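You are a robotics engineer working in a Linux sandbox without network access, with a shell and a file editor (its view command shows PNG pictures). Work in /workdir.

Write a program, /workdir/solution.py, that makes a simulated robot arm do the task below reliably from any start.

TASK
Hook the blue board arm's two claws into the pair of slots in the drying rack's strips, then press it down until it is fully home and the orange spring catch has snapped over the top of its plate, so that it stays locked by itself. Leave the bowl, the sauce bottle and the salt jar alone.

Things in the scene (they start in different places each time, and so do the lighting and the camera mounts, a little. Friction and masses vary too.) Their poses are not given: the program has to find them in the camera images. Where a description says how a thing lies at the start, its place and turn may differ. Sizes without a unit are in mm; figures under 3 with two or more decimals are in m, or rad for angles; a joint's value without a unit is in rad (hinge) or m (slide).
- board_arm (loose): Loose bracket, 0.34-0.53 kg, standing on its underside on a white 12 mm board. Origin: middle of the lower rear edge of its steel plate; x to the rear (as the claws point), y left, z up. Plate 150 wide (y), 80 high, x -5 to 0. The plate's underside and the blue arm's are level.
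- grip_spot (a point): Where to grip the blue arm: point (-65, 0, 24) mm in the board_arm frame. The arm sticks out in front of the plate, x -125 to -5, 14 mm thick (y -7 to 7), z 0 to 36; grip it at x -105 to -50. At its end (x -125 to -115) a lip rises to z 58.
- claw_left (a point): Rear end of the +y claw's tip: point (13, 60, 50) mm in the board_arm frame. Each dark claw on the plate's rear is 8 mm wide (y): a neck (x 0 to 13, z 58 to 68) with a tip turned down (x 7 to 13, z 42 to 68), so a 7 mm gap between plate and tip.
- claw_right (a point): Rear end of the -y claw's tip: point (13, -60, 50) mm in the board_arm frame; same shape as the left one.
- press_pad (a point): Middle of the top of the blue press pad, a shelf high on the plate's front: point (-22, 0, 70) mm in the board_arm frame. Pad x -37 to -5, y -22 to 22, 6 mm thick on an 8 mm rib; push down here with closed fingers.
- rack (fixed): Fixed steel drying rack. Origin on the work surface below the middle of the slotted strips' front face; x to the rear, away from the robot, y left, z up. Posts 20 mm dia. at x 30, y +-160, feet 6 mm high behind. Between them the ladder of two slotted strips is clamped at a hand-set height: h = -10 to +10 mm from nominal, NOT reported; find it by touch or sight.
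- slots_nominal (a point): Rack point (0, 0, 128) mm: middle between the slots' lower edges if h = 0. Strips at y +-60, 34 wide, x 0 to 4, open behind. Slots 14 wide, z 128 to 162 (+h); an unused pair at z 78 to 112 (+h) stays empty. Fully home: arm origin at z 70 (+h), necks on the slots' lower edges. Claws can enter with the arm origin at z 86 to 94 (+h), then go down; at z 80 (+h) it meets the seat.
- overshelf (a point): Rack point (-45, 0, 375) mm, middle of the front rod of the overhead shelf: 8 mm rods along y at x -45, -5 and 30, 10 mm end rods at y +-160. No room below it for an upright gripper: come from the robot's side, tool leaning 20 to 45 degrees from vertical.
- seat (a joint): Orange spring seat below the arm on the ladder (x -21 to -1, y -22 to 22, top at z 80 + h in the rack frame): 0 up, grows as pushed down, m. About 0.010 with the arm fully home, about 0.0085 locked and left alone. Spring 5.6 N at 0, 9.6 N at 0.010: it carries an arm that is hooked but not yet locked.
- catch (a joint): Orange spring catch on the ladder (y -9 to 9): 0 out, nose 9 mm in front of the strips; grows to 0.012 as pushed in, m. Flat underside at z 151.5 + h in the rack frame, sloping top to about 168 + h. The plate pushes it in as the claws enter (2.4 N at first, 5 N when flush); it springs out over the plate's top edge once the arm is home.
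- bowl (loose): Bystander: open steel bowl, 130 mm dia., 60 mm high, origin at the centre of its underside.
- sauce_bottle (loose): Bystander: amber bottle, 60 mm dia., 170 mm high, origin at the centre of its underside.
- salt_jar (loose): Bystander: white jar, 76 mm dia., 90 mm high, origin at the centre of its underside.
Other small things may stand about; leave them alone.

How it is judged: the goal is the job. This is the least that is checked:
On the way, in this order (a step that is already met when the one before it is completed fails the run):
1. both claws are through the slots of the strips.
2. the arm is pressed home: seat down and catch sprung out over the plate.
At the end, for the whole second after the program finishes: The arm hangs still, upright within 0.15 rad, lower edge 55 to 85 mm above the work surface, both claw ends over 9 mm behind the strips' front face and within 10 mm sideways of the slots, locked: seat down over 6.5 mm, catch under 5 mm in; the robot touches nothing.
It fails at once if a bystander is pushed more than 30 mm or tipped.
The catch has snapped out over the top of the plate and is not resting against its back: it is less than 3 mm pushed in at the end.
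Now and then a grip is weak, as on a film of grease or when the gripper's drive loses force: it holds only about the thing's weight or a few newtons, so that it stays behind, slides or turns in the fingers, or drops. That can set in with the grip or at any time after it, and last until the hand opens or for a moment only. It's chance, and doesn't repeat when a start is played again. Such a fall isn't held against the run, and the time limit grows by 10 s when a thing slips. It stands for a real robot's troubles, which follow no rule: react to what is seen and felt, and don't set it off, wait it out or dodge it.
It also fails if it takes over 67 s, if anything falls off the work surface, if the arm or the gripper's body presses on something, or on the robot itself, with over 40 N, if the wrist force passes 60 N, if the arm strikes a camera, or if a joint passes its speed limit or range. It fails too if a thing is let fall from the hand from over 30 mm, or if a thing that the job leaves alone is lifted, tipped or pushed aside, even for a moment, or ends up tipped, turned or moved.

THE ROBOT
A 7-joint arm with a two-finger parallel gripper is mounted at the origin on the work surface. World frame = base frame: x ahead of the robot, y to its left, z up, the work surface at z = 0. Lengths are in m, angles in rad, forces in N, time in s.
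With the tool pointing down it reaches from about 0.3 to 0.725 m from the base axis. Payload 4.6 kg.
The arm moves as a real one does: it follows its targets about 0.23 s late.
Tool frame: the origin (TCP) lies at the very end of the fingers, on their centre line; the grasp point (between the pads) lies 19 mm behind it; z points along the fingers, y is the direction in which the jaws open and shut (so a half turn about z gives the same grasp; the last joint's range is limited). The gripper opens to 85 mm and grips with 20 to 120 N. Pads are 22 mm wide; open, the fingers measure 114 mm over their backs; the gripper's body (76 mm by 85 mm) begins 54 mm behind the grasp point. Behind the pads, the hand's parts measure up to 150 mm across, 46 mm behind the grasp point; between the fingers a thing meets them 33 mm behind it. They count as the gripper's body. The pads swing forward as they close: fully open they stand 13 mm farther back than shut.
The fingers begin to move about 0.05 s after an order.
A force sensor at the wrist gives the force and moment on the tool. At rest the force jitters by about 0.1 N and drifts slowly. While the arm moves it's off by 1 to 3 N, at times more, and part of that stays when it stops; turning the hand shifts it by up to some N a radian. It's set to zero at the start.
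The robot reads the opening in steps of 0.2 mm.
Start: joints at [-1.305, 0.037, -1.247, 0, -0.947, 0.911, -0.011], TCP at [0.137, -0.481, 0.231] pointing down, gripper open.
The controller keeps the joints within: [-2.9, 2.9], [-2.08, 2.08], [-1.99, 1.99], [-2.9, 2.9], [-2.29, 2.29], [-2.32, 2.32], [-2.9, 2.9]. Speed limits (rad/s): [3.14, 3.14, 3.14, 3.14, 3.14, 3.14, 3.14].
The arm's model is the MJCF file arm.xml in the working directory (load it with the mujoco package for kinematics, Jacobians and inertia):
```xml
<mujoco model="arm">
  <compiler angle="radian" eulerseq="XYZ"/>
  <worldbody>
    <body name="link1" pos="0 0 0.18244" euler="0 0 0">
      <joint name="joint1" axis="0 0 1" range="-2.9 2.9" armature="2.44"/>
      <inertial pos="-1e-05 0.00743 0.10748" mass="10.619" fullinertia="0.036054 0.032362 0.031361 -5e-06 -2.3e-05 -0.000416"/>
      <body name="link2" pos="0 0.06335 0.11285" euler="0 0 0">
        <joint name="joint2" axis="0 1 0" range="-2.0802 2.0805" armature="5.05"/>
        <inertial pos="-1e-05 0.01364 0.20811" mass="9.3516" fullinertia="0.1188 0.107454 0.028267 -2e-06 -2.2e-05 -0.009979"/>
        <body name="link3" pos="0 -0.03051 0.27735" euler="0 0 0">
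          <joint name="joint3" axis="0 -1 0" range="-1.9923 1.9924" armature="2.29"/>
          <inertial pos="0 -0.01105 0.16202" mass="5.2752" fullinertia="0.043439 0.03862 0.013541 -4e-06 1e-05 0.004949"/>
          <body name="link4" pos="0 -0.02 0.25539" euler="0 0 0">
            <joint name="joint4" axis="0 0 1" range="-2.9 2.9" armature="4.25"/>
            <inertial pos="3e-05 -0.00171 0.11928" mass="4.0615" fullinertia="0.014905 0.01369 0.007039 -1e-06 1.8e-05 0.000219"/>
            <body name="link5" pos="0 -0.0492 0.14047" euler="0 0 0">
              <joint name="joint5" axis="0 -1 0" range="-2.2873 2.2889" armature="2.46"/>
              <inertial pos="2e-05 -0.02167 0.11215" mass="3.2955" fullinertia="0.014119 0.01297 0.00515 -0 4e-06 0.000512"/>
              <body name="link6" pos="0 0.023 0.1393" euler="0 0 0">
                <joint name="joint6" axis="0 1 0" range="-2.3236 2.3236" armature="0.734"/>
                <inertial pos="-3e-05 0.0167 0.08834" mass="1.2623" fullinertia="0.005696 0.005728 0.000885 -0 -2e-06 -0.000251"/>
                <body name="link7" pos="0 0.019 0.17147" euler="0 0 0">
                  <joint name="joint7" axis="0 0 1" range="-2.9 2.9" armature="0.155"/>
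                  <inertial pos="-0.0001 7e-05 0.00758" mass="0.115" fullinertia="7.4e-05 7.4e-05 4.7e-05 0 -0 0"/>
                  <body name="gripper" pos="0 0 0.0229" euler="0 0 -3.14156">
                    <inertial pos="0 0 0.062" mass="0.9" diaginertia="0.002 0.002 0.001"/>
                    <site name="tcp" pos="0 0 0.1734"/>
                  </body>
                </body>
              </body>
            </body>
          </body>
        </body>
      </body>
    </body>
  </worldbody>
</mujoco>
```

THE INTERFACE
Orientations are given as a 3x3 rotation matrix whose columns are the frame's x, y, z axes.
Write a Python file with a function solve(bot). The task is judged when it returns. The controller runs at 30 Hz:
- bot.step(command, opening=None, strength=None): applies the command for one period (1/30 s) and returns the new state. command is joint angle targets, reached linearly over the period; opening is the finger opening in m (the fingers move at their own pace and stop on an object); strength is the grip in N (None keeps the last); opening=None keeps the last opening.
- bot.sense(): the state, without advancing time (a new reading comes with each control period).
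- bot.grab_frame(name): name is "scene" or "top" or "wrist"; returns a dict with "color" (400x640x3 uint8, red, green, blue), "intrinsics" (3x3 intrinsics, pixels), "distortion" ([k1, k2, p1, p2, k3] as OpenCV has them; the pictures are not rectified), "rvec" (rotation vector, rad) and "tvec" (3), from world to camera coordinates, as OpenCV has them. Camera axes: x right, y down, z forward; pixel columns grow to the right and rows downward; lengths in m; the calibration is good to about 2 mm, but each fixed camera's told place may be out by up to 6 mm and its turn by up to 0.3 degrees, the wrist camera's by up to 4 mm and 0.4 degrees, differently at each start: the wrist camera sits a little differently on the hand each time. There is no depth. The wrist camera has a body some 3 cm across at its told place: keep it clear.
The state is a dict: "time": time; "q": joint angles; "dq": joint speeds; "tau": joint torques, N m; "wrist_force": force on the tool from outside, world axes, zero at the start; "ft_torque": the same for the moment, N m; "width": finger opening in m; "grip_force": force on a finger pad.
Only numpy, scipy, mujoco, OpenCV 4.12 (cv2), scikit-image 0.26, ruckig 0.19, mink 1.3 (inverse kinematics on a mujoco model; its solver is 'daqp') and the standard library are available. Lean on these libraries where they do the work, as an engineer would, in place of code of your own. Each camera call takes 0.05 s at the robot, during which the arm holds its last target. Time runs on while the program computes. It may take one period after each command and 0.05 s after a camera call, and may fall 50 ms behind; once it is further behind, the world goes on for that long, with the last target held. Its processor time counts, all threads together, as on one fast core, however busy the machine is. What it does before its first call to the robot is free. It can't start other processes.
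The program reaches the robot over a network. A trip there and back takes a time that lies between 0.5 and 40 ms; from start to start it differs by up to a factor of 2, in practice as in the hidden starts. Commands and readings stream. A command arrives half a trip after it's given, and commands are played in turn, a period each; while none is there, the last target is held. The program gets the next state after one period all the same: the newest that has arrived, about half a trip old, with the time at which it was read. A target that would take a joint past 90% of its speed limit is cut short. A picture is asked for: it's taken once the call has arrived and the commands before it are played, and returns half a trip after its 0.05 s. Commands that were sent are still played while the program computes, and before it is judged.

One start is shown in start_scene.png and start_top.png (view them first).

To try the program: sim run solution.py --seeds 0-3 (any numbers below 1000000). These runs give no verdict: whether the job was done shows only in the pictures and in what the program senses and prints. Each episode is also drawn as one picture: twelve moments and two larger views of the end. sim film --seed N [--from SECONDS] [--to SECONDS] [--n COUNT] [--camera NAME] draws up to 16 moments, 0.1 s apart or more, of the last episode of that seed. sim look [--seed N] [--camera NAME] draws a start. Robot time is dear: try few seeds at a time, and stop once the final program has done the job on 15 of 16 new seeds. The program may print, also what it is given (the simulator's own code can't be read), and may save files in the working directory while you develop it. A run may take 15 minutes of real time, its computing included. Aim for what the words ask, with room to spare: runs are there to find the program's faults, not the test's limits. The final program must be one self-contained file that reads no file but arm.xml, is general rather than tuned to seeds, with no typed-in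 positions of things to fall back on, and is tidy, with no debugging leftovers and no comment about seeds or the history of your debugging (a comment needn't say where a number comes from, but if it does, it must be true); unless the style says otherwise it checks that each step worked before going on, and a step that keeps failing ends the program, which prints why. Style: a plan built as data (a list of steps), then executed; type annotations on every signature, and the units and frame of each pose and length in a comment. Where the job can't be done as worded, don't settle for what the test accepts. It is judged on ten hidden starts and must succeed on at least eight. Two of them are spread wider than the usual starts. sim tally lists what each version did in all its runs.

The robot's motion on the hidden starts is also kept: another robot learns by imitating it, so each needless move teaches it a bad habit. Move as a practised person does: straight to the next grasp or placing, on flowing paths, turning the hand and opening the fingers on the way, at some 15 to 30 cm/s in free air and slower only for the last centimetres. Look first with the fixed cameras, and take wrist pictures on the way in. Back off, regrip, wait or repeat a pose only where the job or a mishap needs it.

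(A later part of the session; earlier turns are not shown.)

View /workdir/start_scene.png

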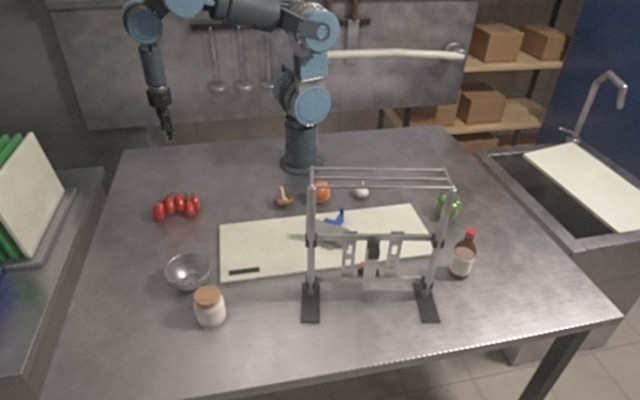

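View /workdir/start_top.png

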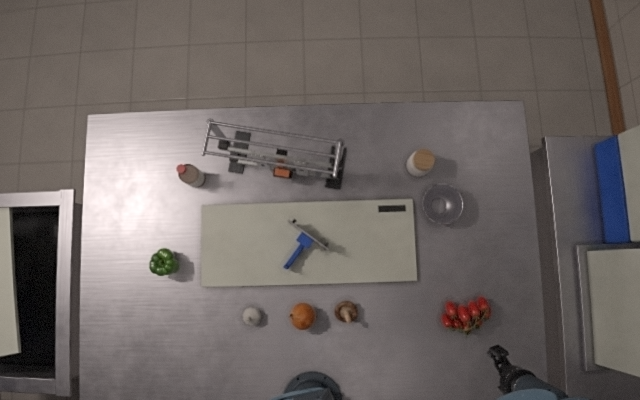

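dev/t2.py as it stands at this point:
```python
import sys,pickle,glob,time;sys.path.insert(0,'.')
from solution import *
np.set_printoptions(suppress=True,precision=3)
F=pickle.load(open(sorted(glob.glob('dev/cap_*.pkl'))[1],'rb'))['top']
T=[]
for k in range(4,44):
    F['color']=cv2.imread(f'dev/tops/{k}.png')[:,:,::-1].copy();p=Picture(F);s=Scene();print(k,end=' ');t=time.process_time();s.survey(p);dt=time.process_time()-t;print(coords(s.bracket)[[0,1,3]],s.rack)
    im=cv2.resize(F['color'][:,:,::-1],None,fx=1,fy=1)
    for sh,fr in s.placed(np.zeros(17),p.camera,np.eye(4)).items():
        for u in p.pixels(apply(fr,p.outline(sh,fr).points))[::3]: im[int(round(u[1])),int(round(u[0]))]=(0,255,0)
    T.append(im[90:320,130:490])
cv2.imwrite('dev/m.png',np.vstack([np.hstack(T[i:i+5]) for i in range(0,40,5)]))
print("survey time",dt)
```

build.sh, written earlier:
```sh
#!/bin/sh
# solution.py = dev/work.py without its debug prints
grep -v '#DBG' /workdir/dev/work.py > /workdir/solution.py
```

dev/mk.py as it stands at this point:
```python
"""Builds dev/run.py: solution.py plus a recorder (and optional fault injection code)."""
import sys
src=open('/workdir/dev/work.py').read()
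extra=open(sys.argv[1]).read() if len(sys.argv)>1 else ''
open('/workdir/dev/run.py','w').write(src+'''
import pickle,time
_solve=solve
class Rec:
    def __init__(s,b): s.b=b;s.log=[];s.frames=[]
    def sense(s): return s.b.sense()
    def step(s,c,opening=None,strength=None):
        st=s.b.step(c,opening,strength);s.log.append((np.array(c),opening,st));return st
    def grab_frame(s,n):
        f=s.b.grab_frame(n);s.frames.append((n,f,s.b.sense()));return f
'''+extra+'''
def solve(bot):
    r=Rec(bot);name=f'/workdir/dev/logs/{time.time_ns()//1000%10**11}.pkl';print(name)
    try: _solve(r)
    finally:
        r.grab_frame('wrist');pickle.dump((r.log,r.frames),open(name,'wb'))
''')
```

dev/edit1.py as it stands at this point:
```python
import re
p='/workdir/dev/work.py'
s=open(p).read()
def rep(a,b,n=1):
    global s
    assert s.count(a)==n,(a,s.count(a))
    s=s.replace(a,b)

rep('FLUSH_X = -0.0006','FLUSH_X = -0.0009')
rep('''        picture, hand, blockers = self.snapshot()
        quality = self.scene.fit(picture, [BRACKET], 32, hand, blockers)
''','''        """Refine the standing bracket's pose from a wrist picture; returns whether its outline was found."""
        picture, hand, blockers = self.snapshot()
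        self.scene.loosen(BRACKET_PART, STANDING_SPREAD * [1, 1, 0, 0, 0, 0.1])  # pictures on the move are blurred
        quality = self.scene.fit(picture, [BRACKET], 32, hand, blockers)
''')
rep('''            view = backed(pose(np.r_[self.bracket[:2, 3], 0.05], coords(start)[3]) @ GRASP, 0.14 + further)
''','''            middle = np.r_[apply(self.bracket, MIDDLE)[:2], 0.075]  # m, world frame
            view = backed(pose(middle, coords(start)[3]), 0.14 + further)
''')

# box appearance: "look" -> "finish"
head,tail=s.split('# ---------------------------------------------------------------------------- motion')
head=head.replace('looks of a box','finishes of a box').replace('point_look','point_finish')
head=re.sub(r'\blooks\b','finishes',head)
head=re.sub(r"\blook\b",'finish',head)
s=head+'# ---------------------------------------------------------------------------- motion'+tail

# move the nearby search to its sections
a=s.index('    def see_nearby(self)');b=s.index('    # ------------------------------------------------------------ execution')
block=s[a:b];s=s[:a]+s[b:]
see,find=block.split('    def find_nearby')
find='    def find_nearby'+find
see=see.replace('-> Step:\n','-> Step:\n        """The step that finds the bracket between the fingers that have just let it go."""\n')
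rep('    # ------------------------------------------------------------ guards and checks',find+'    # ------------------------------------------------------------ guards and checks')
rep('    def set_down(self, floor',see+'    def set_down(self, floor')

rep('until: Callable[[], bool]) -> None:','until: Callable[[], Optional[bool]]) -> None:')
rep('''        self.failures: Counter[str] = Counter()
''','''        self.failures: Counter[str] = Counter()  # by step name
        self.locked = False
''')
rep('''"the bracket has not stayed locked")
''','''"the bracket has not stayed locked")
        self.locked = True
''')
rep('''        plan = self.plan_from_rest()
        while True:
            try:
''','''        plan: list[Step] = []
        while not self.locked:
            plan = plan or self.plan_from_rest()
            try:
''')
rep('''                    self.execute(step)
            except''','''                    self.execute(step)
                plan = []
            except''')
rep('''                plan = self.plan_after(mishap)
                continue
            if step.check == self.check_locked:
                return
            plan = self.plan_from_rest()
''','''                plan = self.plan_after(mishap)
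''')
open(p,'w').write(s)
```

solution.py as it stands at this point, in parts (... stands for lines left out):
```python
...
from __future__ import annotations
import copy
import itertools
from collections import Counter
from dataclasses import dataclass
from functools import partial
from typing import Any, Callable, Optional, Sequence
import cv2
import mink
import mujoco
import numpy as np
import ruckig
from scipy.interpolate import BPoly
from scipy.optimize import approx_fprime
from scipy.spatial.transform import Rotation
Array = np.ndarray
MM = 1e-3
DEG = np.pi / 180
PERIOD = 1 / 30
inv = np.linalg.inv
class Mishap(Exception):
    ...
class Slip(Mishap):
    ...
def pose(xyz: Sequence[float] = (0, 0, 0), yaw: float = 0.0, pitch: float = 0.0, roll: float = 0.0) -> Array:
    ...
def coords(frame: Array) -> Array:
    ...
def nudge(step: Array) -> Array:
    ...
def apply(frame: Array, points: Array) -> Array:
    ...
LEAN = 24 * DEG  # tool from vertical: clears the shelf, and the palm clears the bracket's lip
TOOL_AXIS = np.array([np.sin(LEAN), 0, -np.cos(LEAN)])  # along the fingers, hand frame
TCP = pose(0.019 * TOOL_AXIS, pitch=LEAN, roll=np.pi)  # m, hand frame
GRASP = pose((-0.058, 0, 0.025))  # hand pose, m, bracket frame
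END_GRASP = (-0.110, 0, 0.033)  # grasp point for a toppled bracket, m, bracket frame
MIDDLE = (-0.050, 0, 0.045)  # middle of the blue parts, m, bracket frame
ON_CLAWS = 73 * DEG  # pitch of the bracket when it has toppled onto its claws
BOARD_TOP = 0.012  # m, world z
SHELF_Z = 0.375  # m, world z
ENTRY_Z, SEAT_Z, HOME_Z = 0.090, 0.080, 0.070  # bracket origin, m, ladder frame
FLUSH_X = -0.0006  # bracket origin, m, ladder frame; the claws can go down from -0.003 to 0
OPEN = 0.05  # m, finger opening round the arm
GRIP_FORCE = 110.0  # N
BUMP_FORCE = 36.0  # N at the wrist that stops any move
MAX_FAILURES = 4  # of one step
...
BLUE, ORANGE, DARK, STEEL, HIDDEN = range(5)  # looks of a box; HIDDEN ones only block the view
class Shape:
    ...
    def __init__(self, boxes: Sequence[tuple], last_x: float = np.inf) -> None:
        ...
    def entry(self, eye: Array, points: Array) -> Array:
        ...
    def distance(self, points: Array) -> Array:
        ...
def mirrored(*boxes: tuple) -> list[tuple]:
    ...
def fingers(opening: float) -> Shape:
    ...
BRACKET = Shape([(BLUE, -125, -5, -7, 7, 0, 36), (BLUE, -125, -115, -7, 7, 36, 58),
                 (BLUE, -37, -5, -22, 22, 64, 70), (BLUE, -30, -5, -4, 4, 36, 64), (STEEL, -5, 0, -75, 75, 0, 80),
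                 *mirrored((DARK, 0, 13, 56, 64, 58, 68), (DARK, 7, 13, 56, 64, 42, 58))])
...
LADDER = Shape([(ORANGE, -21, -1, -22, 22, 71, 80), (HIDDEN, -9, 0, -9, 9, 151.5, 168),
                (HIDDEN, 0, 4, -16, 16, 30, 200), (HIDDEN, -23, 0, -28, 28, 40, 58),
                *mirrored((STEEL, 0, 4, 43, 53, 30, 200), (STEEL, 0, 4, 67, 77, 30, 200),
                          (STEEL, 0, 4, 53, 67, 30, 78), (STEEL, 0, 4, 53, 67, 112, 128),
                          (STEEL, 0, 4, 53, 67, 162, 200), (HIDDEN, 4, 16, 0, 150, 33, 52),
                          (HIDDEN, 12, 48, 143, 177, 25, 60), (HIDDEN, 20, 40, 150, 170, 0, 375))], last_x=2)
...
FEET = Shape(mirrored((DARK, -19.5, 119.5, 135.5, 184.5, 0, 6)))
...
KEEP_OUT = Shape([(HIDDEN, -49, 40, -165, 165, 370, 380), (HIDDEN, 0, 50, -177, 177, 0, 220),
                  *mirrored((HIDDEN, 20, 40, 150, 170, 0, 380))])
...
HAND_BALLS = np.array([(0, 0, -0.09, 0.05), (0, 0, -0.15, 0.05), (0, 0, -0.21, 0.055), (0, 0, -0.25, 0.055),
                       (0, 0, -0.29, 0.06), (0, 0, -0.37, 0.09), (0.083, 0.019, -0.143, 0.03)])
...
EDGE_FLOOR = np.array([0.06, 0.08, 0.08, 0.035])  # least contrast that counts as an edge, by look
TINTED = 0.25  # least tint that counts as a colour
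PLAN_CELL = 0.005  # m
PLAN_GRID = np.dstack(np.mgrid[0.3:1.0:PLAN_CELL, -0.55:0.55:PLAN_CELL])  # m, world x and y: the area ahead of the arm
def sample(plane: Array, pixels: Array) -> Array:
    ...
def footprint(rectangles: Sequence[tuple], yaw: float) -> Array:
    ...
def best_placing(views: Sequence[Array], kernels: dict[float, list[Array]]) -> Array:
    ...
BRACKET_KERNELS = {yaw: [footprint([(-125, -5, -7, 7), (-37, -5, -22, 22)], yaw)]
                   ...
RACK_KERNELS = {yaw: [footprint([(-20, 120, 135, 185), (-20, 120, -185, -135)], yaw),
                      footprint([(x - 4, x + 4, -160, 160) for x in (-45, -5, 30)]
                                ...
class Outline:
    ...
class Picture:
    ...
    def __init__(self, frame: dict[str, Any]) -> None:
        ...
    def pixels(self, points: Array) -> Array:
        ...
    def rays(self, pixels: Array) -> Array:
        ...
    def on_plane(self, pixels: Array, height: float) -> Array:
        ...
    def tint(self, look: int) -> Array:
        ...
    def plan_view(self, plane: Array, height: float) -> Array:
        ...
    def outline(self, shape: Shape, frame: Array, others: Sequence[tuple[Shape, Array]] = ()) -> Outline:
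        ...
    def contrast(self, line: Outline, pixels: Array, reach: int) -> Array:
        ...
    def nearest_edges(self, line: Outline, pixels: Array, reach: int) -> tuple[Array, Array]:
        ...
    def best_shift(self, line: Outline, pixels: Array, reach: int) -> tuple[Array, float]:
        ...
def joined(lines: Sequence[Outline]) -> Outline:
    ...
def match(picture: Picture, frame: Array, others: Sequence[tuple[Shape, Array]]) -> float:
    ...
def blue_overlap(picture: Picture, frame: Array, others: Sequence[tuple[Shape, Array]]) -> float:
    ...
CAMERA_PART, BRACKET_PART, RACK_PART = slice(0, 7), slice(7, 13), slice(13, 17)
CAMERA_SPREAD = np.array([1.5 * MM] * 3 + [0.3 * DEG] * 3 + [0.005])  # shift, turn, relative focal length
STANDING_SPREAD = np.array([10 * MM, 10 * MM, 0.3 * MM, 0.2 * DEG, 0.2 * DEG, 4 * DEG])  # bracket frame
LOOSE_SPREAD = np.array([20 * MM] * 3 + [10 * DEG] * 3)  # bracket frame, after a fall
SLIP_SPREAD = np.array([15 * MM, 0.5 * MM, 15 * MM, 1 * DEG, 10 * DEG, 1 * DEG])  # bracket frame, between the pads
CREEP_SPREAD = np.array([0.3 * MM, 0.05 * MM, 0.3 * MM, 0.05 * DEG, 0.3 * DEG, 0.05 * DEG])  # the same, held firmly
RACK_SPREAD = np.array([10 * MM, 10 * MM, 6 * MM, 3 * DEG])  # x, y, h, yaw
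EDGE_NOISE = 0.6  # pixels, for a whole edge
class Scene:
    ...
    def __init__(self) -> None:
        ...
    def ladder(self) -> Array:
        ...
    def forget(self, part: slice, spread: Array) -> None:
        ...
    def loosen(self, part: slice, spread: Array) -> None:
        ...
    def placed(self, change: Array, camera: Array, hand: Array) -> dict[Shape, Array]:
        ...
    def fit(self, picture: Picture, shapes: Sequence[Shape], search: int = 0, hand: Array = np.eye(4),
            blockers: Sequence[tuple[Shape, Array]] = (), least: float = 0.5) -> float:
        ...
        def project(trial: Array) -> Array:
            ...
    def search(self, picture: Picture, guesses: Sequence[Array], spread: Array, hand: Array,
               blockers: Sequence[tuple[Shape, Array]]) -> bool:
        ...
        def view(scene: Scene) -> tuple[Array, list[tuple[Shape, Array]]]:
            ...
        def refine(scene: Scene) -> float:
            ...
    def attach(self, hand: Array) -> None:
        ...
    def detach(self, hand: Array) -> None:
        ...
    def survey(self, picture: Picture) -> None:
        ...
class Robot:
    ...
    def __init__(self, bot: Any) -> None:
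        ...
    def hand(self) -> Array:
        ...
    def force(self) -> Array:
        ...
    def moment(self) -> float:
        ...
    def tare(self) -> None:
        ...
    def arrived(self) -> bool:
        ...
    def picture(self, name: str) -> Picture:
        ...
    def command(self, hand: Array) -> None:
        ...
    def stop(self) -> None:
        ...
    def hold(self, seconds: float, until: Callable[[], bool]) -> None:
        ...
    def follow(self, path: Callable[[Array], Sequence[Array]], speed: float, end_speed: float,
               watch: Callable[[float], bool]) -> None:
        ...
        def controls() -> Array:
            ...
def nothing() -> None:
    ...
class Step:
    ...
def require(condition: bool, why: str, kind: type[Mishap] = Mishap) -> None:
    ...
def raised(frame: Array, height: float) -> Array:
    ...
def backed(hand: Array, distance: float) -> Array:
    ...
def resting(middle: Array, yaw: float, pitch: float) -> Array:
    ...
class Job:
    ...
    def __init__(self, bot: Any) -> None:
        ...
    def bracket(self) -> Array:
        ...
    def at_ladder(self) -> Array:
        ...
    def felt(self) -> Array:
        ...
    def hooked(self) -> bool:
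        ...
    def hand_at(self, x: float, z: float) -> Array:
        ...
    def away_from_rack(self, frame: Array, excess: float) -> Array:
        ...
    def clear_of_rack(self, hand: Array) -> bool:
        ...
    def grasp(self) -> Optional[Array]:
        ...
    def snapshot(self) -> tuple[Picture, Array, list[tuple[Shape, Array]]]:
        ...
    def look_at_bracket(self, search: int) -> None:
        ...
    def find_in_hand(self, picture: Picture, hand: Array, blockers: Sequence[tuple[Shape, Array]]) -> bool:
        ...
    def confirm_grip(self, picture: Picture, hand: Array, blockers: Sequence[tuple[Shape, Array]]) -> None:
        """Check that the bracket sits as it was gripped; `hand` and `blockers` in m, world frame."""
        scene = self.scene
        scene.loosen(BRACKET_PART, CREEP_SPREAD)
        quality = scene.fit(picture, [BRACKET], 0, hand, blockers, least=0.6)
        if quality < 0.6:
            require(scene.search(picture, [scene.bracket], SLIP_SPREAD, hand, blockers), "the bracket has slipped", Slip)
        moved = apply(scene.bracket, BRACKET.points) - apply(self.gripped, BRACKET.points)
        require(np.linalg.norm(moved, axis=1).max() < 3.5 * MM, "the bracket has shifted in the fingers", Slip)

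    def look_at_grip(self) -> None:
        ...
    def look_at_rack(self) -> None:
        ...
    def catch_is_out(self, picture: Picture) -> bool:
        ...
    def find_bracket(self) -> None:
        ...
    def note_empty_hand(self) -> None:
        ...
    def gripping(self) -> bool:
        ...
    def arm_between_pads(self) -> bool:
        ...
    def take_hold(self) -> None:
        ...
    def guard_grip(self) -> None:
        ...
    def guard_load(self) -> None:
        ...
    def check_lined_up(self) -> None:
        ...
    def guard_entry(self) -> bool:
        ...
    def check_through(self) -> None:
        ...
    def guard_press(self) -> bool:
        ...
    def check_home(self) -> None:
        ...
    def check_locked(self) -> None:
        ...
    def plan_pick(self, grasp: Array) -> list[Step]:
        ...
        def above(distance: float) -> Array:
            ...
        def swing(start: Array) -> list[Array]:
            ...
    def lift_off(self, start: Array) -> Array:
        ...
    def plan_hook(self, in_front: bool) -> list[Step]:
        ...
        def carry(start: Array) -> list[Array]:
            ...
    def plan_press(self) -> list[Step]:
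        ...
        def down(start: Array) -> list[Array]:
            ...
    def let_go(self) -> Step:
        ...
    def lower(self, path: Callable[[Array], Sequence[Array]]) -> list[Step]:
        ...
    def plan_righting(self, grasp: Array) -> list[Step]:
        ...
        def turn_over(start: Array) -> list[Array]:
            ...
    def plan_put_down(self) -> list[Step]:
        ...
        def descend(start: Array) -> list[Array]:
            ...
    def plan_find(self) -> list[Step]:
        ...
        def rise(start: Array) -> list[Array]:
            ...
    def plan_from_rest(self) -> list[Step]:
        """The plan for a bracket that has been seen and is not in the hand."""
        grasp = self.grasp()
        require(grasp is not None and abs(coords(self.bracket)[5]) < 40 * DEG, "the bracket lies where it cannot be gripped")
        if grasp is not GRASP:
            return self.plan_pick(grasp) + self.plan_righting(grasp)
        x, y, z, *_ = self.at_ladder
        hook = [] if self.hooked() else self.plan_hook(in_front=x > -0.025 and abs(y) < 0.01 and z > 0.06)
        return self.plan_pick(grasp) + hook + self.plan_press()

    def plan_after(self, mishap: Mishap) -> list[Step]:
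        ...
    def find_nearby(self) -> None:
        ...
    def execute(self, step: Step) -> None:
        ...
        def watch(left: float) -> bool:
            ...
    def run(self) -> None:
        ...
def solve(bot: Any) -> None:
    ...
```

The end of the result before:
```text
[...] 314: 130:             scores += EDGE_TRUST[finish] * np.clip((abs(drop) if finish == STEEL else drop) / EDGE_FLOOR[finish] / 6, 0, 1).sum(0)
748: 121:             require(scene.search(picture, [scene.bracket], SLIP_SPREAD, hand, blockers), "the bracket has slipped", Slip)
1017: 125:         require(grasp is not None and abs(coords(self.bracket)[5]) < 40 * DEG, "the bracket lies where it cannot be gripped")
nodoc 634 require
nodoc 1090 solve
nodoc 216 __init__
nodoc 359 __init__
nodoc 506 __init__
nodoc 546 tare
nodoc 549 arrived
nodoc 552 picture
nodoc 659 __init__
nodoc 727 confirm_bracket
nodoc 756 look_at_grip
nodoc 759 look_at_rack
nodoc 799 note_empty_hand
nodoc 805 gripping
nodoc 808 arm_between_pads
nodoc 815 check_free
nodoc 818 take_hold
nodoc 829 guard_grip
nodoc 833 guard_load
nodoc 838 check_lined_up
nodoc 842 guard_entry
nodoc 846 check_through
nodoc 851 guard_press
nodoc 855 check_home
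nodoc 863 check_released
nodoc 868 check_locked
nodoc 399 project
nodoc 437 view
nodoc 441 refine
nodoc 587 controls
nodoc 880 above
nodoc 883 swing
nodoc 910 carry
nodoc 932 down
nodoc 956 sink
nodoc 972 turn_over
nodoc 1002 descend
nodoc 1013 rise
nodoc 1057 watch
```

```bash
cd /workdir && cat > dev/edit2.py <<'EOF'
import re
p='/workdir/dev/work.py'
s=open(p).read()
def rep(a,b,n=1):
    global s
    assert s.count(a)==n,(a,s.count(a))
    s=s.replace(a,b)
s=s.replace('finishes','colours').replace('point_finish','point_colour')
s=re.sub(r'\bfinish\b','colour',s)
rep('''    return cv2.remap(plane, pixels.astype(np.float32, copy=False), None, cv2.INTER_LINEAR, borderMode=cv2.BORDER_REPLICATE)
''','''    return cv2.remap(plane, pixels.astype(np.float32, copy=False), None, cv2.INTER_LINEAR,
                     borderMode=cv2.BORDER_REPLICATE)
''')
rep('''            drop = (sample(self.planes[colour], at - across) - sample(self.planes[colour], at + across)) / sample(self.level, at)
            scores += EDGE_TRUST[colour] * np.clip((abs(drop) if colour == STEEL else drop) / EDGE_FLOOR[colour] / 6, 0, 1).sum(0)
''','''            drop = sample(self.planes[colour], at - across) - sample(self.planes[colour], at + across)
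            drop = (abs(drop) if colour == STEEL else drop) / sample(self.level, at) / EDGE_FLOOR[colour]
            scores += EDGE_TRUST[colour] * np.clip(drop / 6, 0, 1).sum(0)
''')
rep('''            require(scene.search(picture, [scene.bracket], SLIP_SPREAD, hand, blockers), "the bracket has slipped", Slip)
''','''            found = scene.search(picture, [scene.bracket], SLIP_SPREAD, hand, blockers)
            require(found, "the bracket has slipped", Slip)
''')
rep('''        grasp = self.grasp()
        require(grasp is not None and abs(coords(self.bracket)[5]) < 40 * DEG, "the bracket lies where it cannot be gripped")
''','''        grasp, roll = self.grasp(), coords(self.bracket)[5]
        require(grasp is not None and abs(roll) < 40 * DEG, "the bracket lies where it cannot be gripped")
''')
def doc(name,text):
    global s
    m=list(re.finditer(r'^( *)def '+name+r'\(.*\) -> .*:\n',s,re.M))
    assert len(m)==1,(name,len(m))
    m=m[0]
    s=s[:m.end()]+m.group(1)+'    """'+text+'"""\n'+s[m.end():]
for k,v in dict(
 require='Raise a Mishap of the given kind unless `condition` holds.',
 solve='Do the job, or stop and say why it could not be done.',
 tare='Take the present wrist force as zero.',
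 arrived='Whether the hand has caught up with its target.',
 picture='A picture from the named camera.',
 confirm_bracket='Check from the wrist camera that the bracket stands where the hand is going.',
 look_at_grip='Check from the wrist camera that the grip has held.',
 look_at_rack="Check the grip and refine the rack's pose, from one wrist picture.",
 note_empty_hand='Check that the hand is at the grasp, and note what the wrist sensor reads without a load.',
 gripping='Whether the pads press on something.',
 arm_between_pads="Whether the opening matches the blue arm's thickness.",
 check_free='Check that nothing hangs on the open hand.',
 take_hold='Check the new grip, and see how the bracket sits in it.',
 guard_grip='Check that the pads still press on the arm.',
 guard_load="Check the grip and, once lifted, that the hand carries the bracket's weight.",
 check_lined_up='Check that the wrist camera has found the slots.',
 guard_entry='Check the grip; True once the rack pushes back harder than the catch alone can.',
 check_through='Check that the plate is close enough to the strips for the claws to go down.',
 guard_press='Check the grip; True once the bracket is pushed back harder than the seat spring can.',
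 check_home='Check that the catch has snapped out over the plate.',
 check_released='Check that the fingers have let go.',
 check_locked='Check that the bracket, left alone, hangs in the slots under the catch.',
 project="Pixels of the outlines' samples with the change `trial` applied.",
 view='Poses (m, camera frame) of the bracket and of what may hide it.',
 refine='Fit a guess to the picture; returns its score, 0 to 1.',
 controls='The control poses as rows of `coords` (m and rad, world frame).',
 above='Hand pose (m, world frame) `distance` (m) short of the grasp.',
 swing='Path (m, world frame) to just short of the grasp.',
 carry='Path (m, world frame) to the level of the slots, in front of them.',
 down='Path (m, world frame) down the strips to just short of home.',
 sink='Path (m, world frame) straight down.',
 turn_over='Path (m, world frame) up, round and down to just above the goal.',
 descend='Path (m, world frame) across and down to just above the board.',
 rise='Path (m, world frame) out along the fingers and over the bracket.',
 watch='Guard the path and look on the way; `done` and `length` in m along it.',
).items(): doc(k,v)
open(p,'w').write(s)
EOF
python dev/edit2.py && dev/build.sh && awk 'length>120{print NR": "length": "$0}' solution.py; wc -l solution.py; python -m pyflakes solution.py 2>/dev/null; python dev/t2.py 2>&1 | tail -5; python dev/mk.py; sim run dev/run.py --seeds 50,51
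```

```text
1125 solution.py
40 [ 0.532  0.081 -0.394] [ 0.725 -0.063  0.    -0.161]
41 [0.55  0.025 0.365] [0.692 0.019 0.    0.162]
42 [0.546 0.055 0.596] [0.683 0.067 0.    0.072]
43 [ 0.504 -0.068  0.235] [ 0.716 -0.044  0.     0.132]
survey time 0.5284101750000012
seed 50: ran (15.62 s, 0.9 s of it while the program computed)
  peaks (forces smoothed over 0.04 s; joint_speed as a share of its limit): {'wrist_N': 23.69, 'joint_speed': 0.27}
  printed:
    /workdir/dev/logs/17464959281.pkl
    survey 0.94 [ 0.529 -0.037  0.012 -0.179 -0.    -0.   ] [ 0.705  0.09  -0.     0.188]
    0.12 reach over the bracket
      bracket 0.89 [534.6 -31.2  12.  -10.3   0.    0. ]
    3.11 come down round the arm
      bracket 0.86 [533.6 -34.1  12.  -10.4   0.    0.1]
    4.22 grip the arm
      hold 0.92 [-57.7   0.2  24.9  -0.    0.   -0.1]
    4.58 carry to the rack
    4.8 s, carry to the rack: the grip has lost its force
      search [0.93 0.78 0.93] [ 57.6  -0.  -24.7  -0.3  -0.2   0.6]
    5.28 bring the bracket down
    5.96 set the bracket down
    6.36 let go
    6.53 see how the bracket stands
      search [0.87 0.87 0.  ] [533.5 -34.1  12.9 -10.7  -0.2   0.7]
    6.89 settle round the arm
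    7.47 grip the arm
      hold 0.96 [-58.   -0.   25.1   0.1   0.   -0. ]
    7.83 carry to the rack
      grip 0.96 0.19.2 line up with the slots
      grip 0.9 0.5  rack 0.94 [711.2  95.5  -6.4  10.2] [-77.7  -1.4 100.3]
      grip 0.9 0.1  rack 0.95 [710.6  95.4  -6.3  10.2] [-55.3   0.6  96.3]
      grip 0.92 0.5  rack 0.91 [710.4  95.3  -6.3  10.2] [-38.8   0.1  91.6]
    10.24 put the claws through
      grip 0.92 0.7  through [-1.7  0.1 89.5] [-4.3  0.1 -0.4]
    11.54 lower onto the seat
    12.38 press home
      home [-0.1 -0.4 68.3] [-17.8  -0.5  18.7]
      catch [[0.53 0.55 0.54 0.56 0.57 0.58]]
    13.24 let go
    13.44 leave the bracket
      locked True [-0.3 -0.4 70.5  0.2 -0.3 -0. ]
      catch [[0.51 0.5  0.5  0.54 0.55 0.56]]
    The bracket is home and the catch is out over its plate.
seed 51: ran (12.48 s, 0.26 s of it while the program computed)
  peaks (forces smoothed over 0.04 s; joint_speed as a share of its limit): {'wrist_N': 25.08, 'joint_speed': 0.34}
  printed:
    /workdir/dev/logs/17464987817.pkl
    survey 0.96 [0.506 0.014 0.012 0.174 0.    0.   ] [ 0.711  0.012  0.    -0.116]
    0.14 reach over the bracket
      bracket 0.83 [508.4  11.   12.    9.6  -0.    0. ]
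    3.24 come down round the arm
      bracket 0.86 [507.9  10.2  12.    9.5  -0.1   0.1]
    4.36 grip the arm
      hold 0.94 [-58.2  -0.1  25.5   0.1   0.   -0.1]
    4.74 carry to the rack
      grip 0.94 0.36.06 line up with the slots
      grip 0.93 0.4  rack 0.92 [712.3   6.7   5.3  -6.6] [-75.6   2.1  88.5]
      grip 0.93 0.2  rack 0.95 [712.3   6.7   5.7  -6.6] [-54.6   0.8  88.4]
      grip 0.92 0.5  rack 0.94 [712.3   6.7   5.9  -6.6] [-38.5   0.3  89.2]
    7.12 put the claws through
      grip 0.94 0.5  through [-1.8 -0.  89.5] [-4.9  0.2 -0.6]
    8.43 lower onto the seat
    9.27 press home
      home [ 0.3  0.3 68.8] [-13.4   0.7  20.4]
      catch [[0.48 0.47 0.47 0.6  0.6  0.59]]
    10.08 let go
    10.28 leave the bracket
      locked True [ 0.1  0.2 70.9  0.1 -0.1 -0. ]
      catch [[0.5  0.49 0.49 0.56 0.56 0.55]]
    The bracket is home and the catch is out over its plate.
seed 50 drawn, picture: /workdir/pics/film_21_50.png
seed 51 drawn, picture: /workdir/pics/film_21_51.png
2 run
```

```bash
cd /workdir && cat dev/tr.py; python dev/tr.py dev/logs/17464959281.pkl 4.2 8.2 2
```

View /workdir/pics/film_21_50.png

```text
import sys,pickle;sys.path.insert(0,'/workdir')
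from solution import *
np.set_printoptions(suppress=True,precision=2,linewidth=200)
log,fr=pickle.load(open(sys.argv[1],'rb'))
m=mujoco.MjModel.from_xml_path('arm.xml');d=mujoco.MjData(m)
def H(q):
    d.qpos[:]=q;mujoco.mj_kinematics(m,d);T=np.eye(4);T[:3,:3]=d.site_xmat[0].reshape(3,3);T[:3,3]=d.site_xpos[0];return T@inv(TCP)
a,b,k=float(sys.argv[2]),float(sys.argv[3]),int(sys.argv[4])
for i in range(1,len(log),k):
    c,o,s=log[i]
    if a<=s['time']<=b:
        h=H(s['q']);p=log[i-1][2];v=np.linalg.norm(h[:3,3]-H(p['q'])[:3,3])/max(s['time']-p['time'],1e-3)
        print(f"{s['time']:.2f}",(coords(h)*[1e3,1e3,1e3,57.3,57.3,57.3]).round(0),f"v{v:.2f}",(h[:3,:3].T@s['wrist_force']).round(1),h[:3,:3].T@s['ft_torque'],o,round(s['width']*1e3,1),round(s['grip_force']))
4.25 [476. -23.  38. -10.   0.   0.] v0.01 [ 2.2 -1.5 -0.2] [-0.1   0.18 -0.1 ] 0.0 44.1 0
4.32 [477. -23.  38. -10.  -0.   0.] v0.00 [ 2.2 -1.8 -0.6] [-0.1   0.18 -0.12] 0.0 40.4 0
4.38 [477. -23.  37. -10.  -0.   0.] v0.00 [ 2.1 -1.7 -0.2] [-0.09  0.19 -0.11] 0.0 30.7 0
4.45 [477. -23.  37. -10.   0.   0.] v0.00 [ 2.  -1.9 -0.2] [-0.1   0.19 -0.11] 0.0 20.8 0
4.52 [477. -24.  37. -10.  -0.   0.] v0.01 [ 2.7 -2.4 -1. ] [-0.07  0.26 -0.17] 0.0 12.5 107
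4.65 [477. -24.  37. -10.  -0.   0.] v0.00 [ 1.  -1.6  5.6] [ 0.07 -0.09 -0.14] 0.0 12.5 108
4.72 [477. -24.  37. -10.  -0.   0.] v0.00 [ 1.7 -1.6  3.7] [ 0.01 -0.07 -0.08] 0.0 12.5 108
4.78 [477. -24.  37. -10.   0.   0.] v0.01 [ 2.2 -1.5 -2.3] [ 0.05  0.29 -0.11] 0.0 13.7 25
4.85 [476. -24.  38. -10.   0.   0.] v0.01 [ 2.  -1.3 -1.8] [ 0.11  0.25 -0.09] 0.0 13.9 14
4.92 [476. -24.  39. -10.   0.   0.] v0.01 [ 2.1 -1.2 -1.3] [ 0.13  0.25 -0.08] 0.0 13.9 13
4.98 [477. -24.  39. -10.   0.   0.] v0.00 [ 1.2 -2.3  0.7] [-0.05  0.24 -0.15] 0.0 13.9 13
5.05 [477. -24.  38. -10.  -0.   0.] v0.01 [ 1.7 -3.1  0.8] [-0.11  0.16 -0.19] 0.0 13.9 13
5.12 [477. -24.  38. -10.  -0.   0.] v0.00 [ 1.9 -3.1  1.1] [-0.12  0.14 -0.19] 0.0 13.9 13
5.18 [477. -24.  38. -10.  -0.   0.] v0.00 [ 2.1 -2.6  0.5] [-0.12  0.11 -0.19] 0.0 13.9 13
5.79 [477. -24.  37. -10.   0.   0.] v0.00 [ 2.1 -2.7  0.7] [-0.1   0.09 -0.16] 0.0 13.9 13
5.86 [477. -24.  37. -10.   0.   0.] v0.00 [ 1.9 -3.   1. ] [-0.1   0.1  -0.16] 0.0 13.9 13
5.92 [477. -24.  37. -10.   0.   0.] v0.00 [ 1.4 -2.1 -0.8] [ 0.    0.3  -0.12] 0.0 13.9 13
5.99 [477. -24.  37. -10.   0.   0.] v0.00 [ 1.7 -1.9 -1.4] [ 0.03  0.33 -0.11] 0.0 13.9 13
6.06 [477. -24.  38. -10.   0.   0.] v0.00 [ 1.6 -1.7 -1.4] [ 0.13  0.3  -0.04] 0.0 13.9 13
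6.12 [477. -24.  38. -10.   0.   0.] v0.00 [ 1.3 -1.6  0.3] [ 0.13  0.25 -0.04] 0.0 13.9 13
6.19 [477. -24.  37. -10.   0.   0.] v0.00 [ 1.9 -1.   1. ] [0.27 0.09 0.01] 0.0 13.9 13
6.26 [477. -24.  37. -10.   0.  -0.] v0.01 [ 2.1 -0.8  0.6] [ 0.26  0.09 -0.  ] 0.0 13.9 14
6.33 [477. -24.  36. -10.   0.  -0.] v0.01 [ 2.1 -2.3  0.9] [ 0.06  0.12 -0.11] 0.0 13.9 14
6.39 [477. -24.  36. -10.   0.  -0.] v0.01 [ 2.1 -2.8  0.7] [-0.04  0.15 -0.17] 0.044 13.9 14
6.46 [477. -24.  35. -10.   0.  -0.] v0.01 [ 2.1 -1.9 -0.4] [-0.11  0.18 -0.11] 0.044 17.3 0
6.53 [477. -24.  35. -10.   0.  -0.] v0.01 [ 1.8 -2.1 -0.4] [-0.11  0.18 -0.1 ] 0.044 27.1 0
6.59 [477. -24.  34. -10.   0.  -0.] v0.00 [ 1.7 -1.9 -0.4] [-0.11  0.19 -0.11] 0.044 37.1 0
6.66 [477. -24.  34. -10.   0.   0.] v0.00 [ 1.6 -2.1 -0.2] [-0.11  0.19 -0.1 ] 0.044 43.9 0
6.72 [477. -24.  34. -10.   0.   0.] v0.00 [ 2.  -1.8 -0.7] [-0.1   0.19 -0.11] 0.044 44.1 0
6.79 [477. -24.  34. -10.   0.   0.] v0.00 [ 1.8 -1.9 -0.2] [-0.1   0.19 -0.1 ] 0.044 44.1 0
7.10 [477. -24.  34. -10.   0.   0.] v0.00 [ 1.7 -2.1 -0.3] [-0.1   0.19 -0.1 ] 0.044 44.1 0
7.17 [477. -24.  34. -10.   0.   0.] v0.00 [ 2.2 -2.  -0.3] [-0.1   0.2  -0.09] 0.044 44.1 0
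7.23 [477. -24.  34. -10.   0.   0.] v0.00 [ 2.1 -1.8 -0.1] [-0.1   0.19 -0.09] 0.044 44.1 0
7.30 [477. -24.  34. -10.   0.   0.] v0.01 [ 1.7 -1.5 -0.6] [-0.09  0.19 -0.1 ] 0.044 44.1 0
7.37 [477. -24.  35. -10.   0.   0.] v0.02 [ 2.  -1.7 -0. ] [-0.09  0.17 -0.11] 0.044 44.1 0
7.43 [477. -24.  36. -11.  -0.   0.] v0.01 [ 2.  -1.7 -0.1] [-0.08  0.18 -0.13] 0.044 44.1 0
7.50 [477. -23.  37. -11.  -0.   1.] v0.01 [ 1.7 -1.3 -0.3] [-0.08  0.2  -0.1 ] 0.0 44.1 0
7.57 [477. -23.  37. -11.  -0.   1.] v0.01 [ 1.4 -1.4 -0.5] [-0.1   0.21 -0.09] 0.0 40.4 0
7.63 [477. -24.  37. -11.  -0.   1.] v0.00 [ 1.8 -1.8 -0.8] [-0.11  0.21 -0.1 ] 0.0 30.7 0
7.70 [477. -24.  38. -11.  -0.   1.] v0.00 [ 1.6 -1.6 -0.7] [-0.11  0.2  -0.11] 0.0 20.8 0
7.77 [477. -24.  38. -11.  -0.   1.] v0.01 [ 2.  -2.   6.8] [-0.51 -0.17 -0.17] 0.0 12.5 107
7.90 [477. -24.  38. -11.  -0.   1.] v0.00 [ 2.8 -1.8  0.9] [-0.32 -0.   -0.07] 0.0 12.4 107
7.97 [477. -24.  38. -11.  -0.   1.] v0.00 [ 3.  -1.6  1.4] [-0.34 -0.08 -0.07] 0.0 12.4 107
8.03 [476. -24.  38. -11.  -0.   1.] v0.00 [ 2.8 -1.8 -1. ] [-0.3   0.12 -0.07] 0.0 12.4 107
8.10 [476. -23.  38. -11.  -0.   1.] v0.02 [ 1.9 -1.8 -4.9] [-0.14  0.63 -0.13] 0.0 12.4 107
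8.17 [475. -23.  41. -11.  -0.   1.] v0.04 [ 1.7 -2.4 -4.8] [-0.16  0.66 -0.14] 0.0 12.4 107
```

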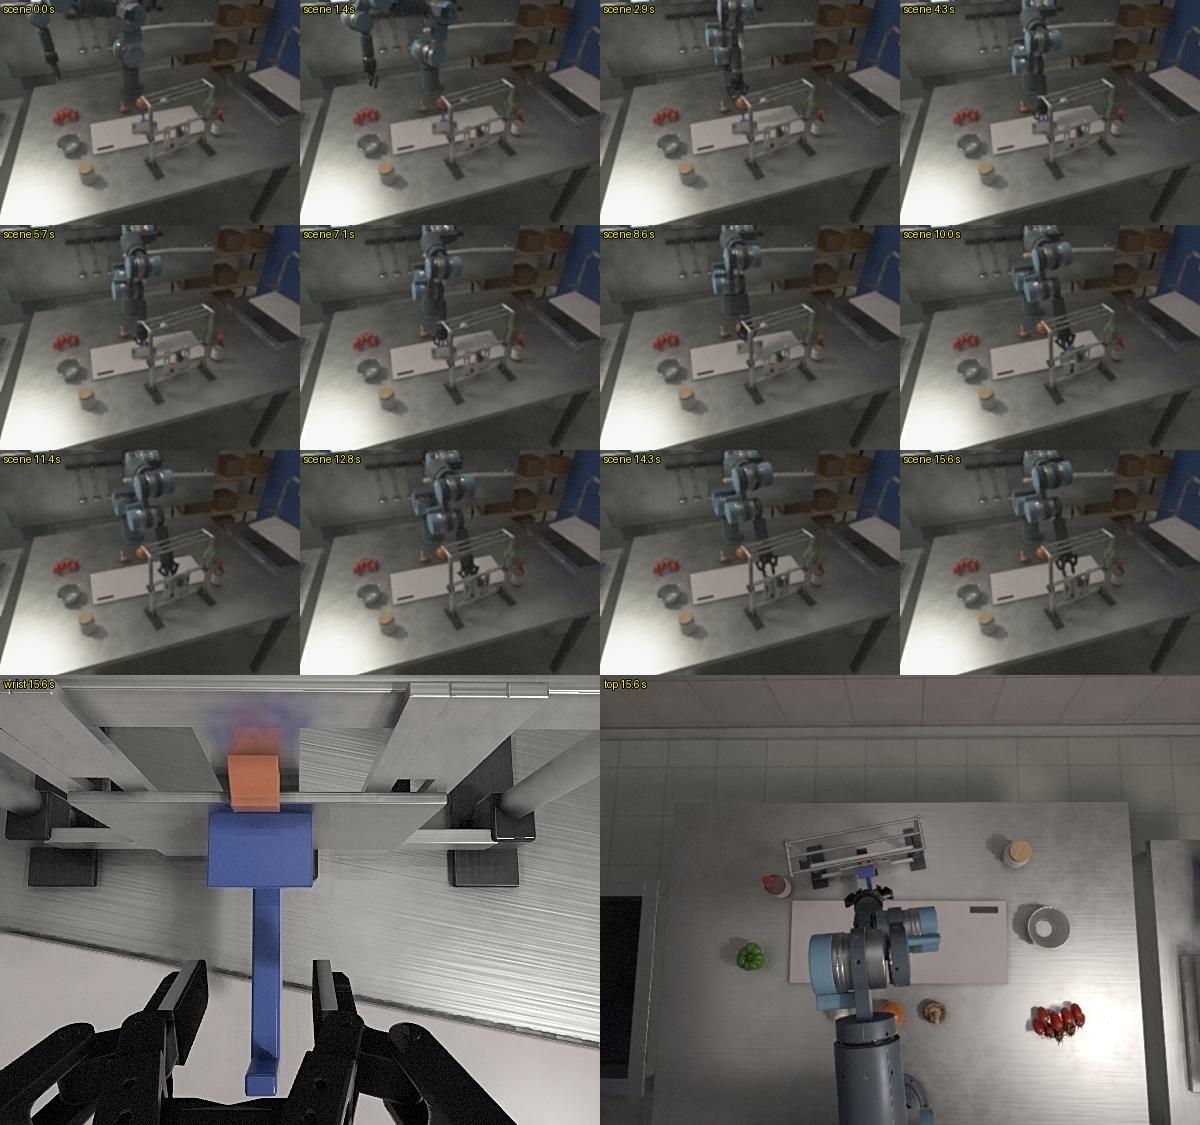

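```bash
cd /workdir && sim run solution.py --seeds 100-103
```

```text
seed 100: ran (12.42 s, 0.33 s of it while the program computed)
  peaks (forces smoothed over 0.04 s; joint_speed as a share of its limit): {'wrist_N': 25.8, 'joint_speed': 0.23}
  printed:
    The bracket is home and the catch is out over its plate.
seed 101: ran (18.07 s, 1.02 s of it while the program computed)
  peaks (forces smoothed over 0.04 s; joint_speed as a share of its limit): {'wrist_N': 28.15, 'joint_speed': 0.47}
  printed:
    5.7 s, carry to the rack: the bracket's weight has left the hand
    The bracket is home and the catch is out over its plate.
seed 102: ran (11.86 s, 0.24 s of it while the program computed)
  peaks (forces smoothed over 0.04 s; joint_speed as a share of its limit): {'wrist_N': 25.65, 'joint_speed': 0.19}
  printed:
    The bracket is home and the catch is out over its plate.
seed 103: ran (12.13 s, 0.25 s of it while the program computed)
  peaks (forces smoothed over 0.04 s; joint_speed as a share of its limit): {'wrist_N': 26.35, 'joint_speed': 0.21}
  printed:
    The bracket is home and the catch is out over its plate.
seed 100 drawn, picture: /workdir/pics/film_25_100.png
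seed 101 drawn, picture: /workdir/pics/film_25_101.png
seed 102 drawn, picture: /workdir/pics/film_25_102.png
seed 103 drawn, picture: /workdir/pics/film_25_103.png
4 run
```

View /workdir/pics/film_25_101.png

```bash
cd /workdir && sim film --seed 101 --from 4.6 --to 10.6 --n 16 --camera wrist
```

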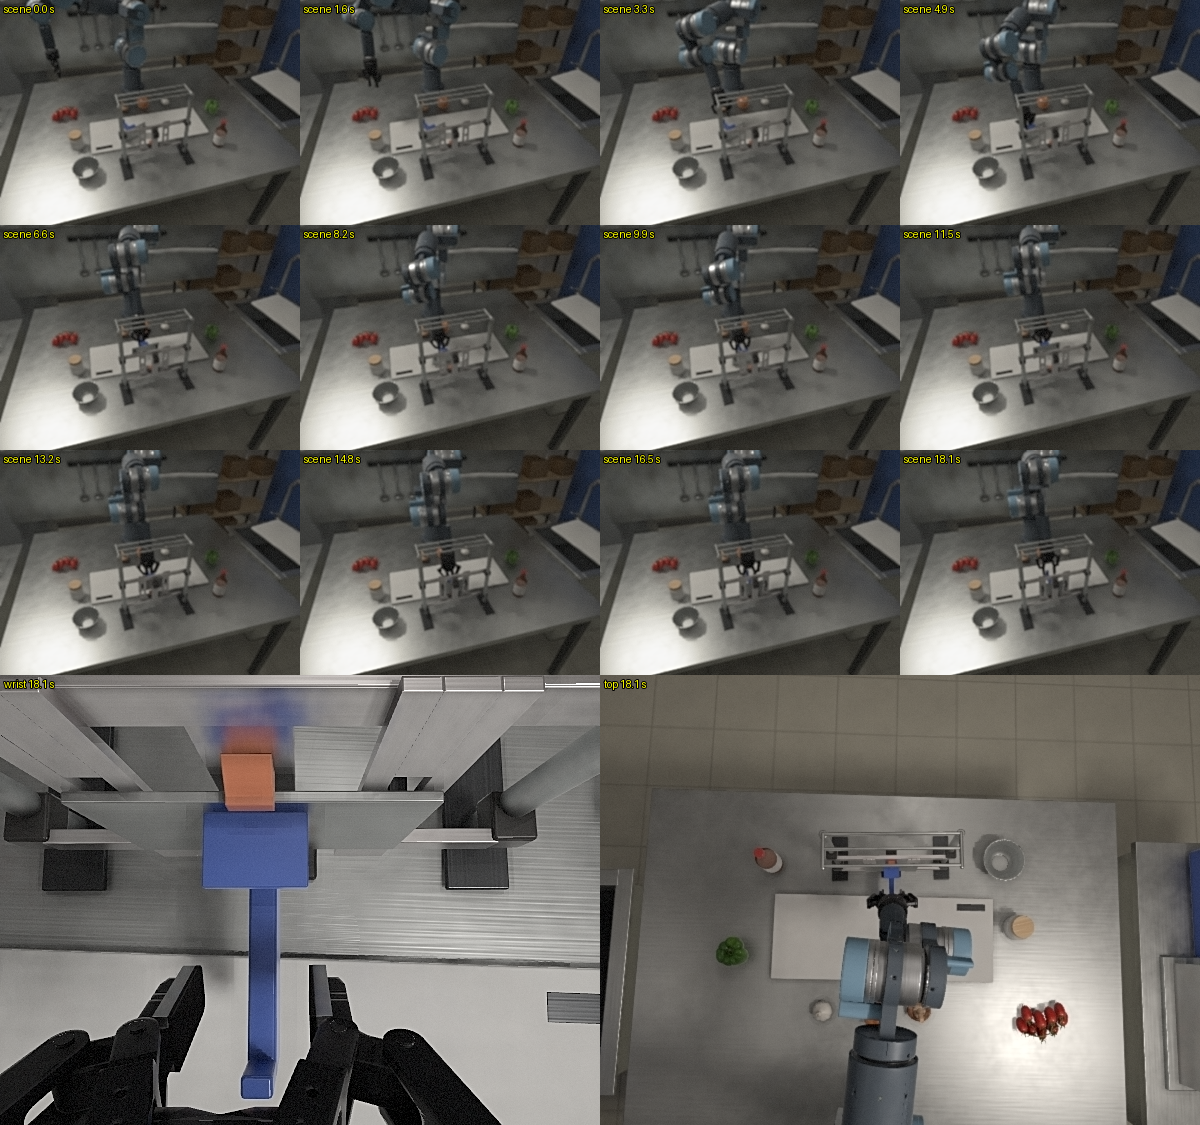

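```text
picture: /workdir/pics/part_4_101.png
```

View /workdir/pics/part_4_101.png

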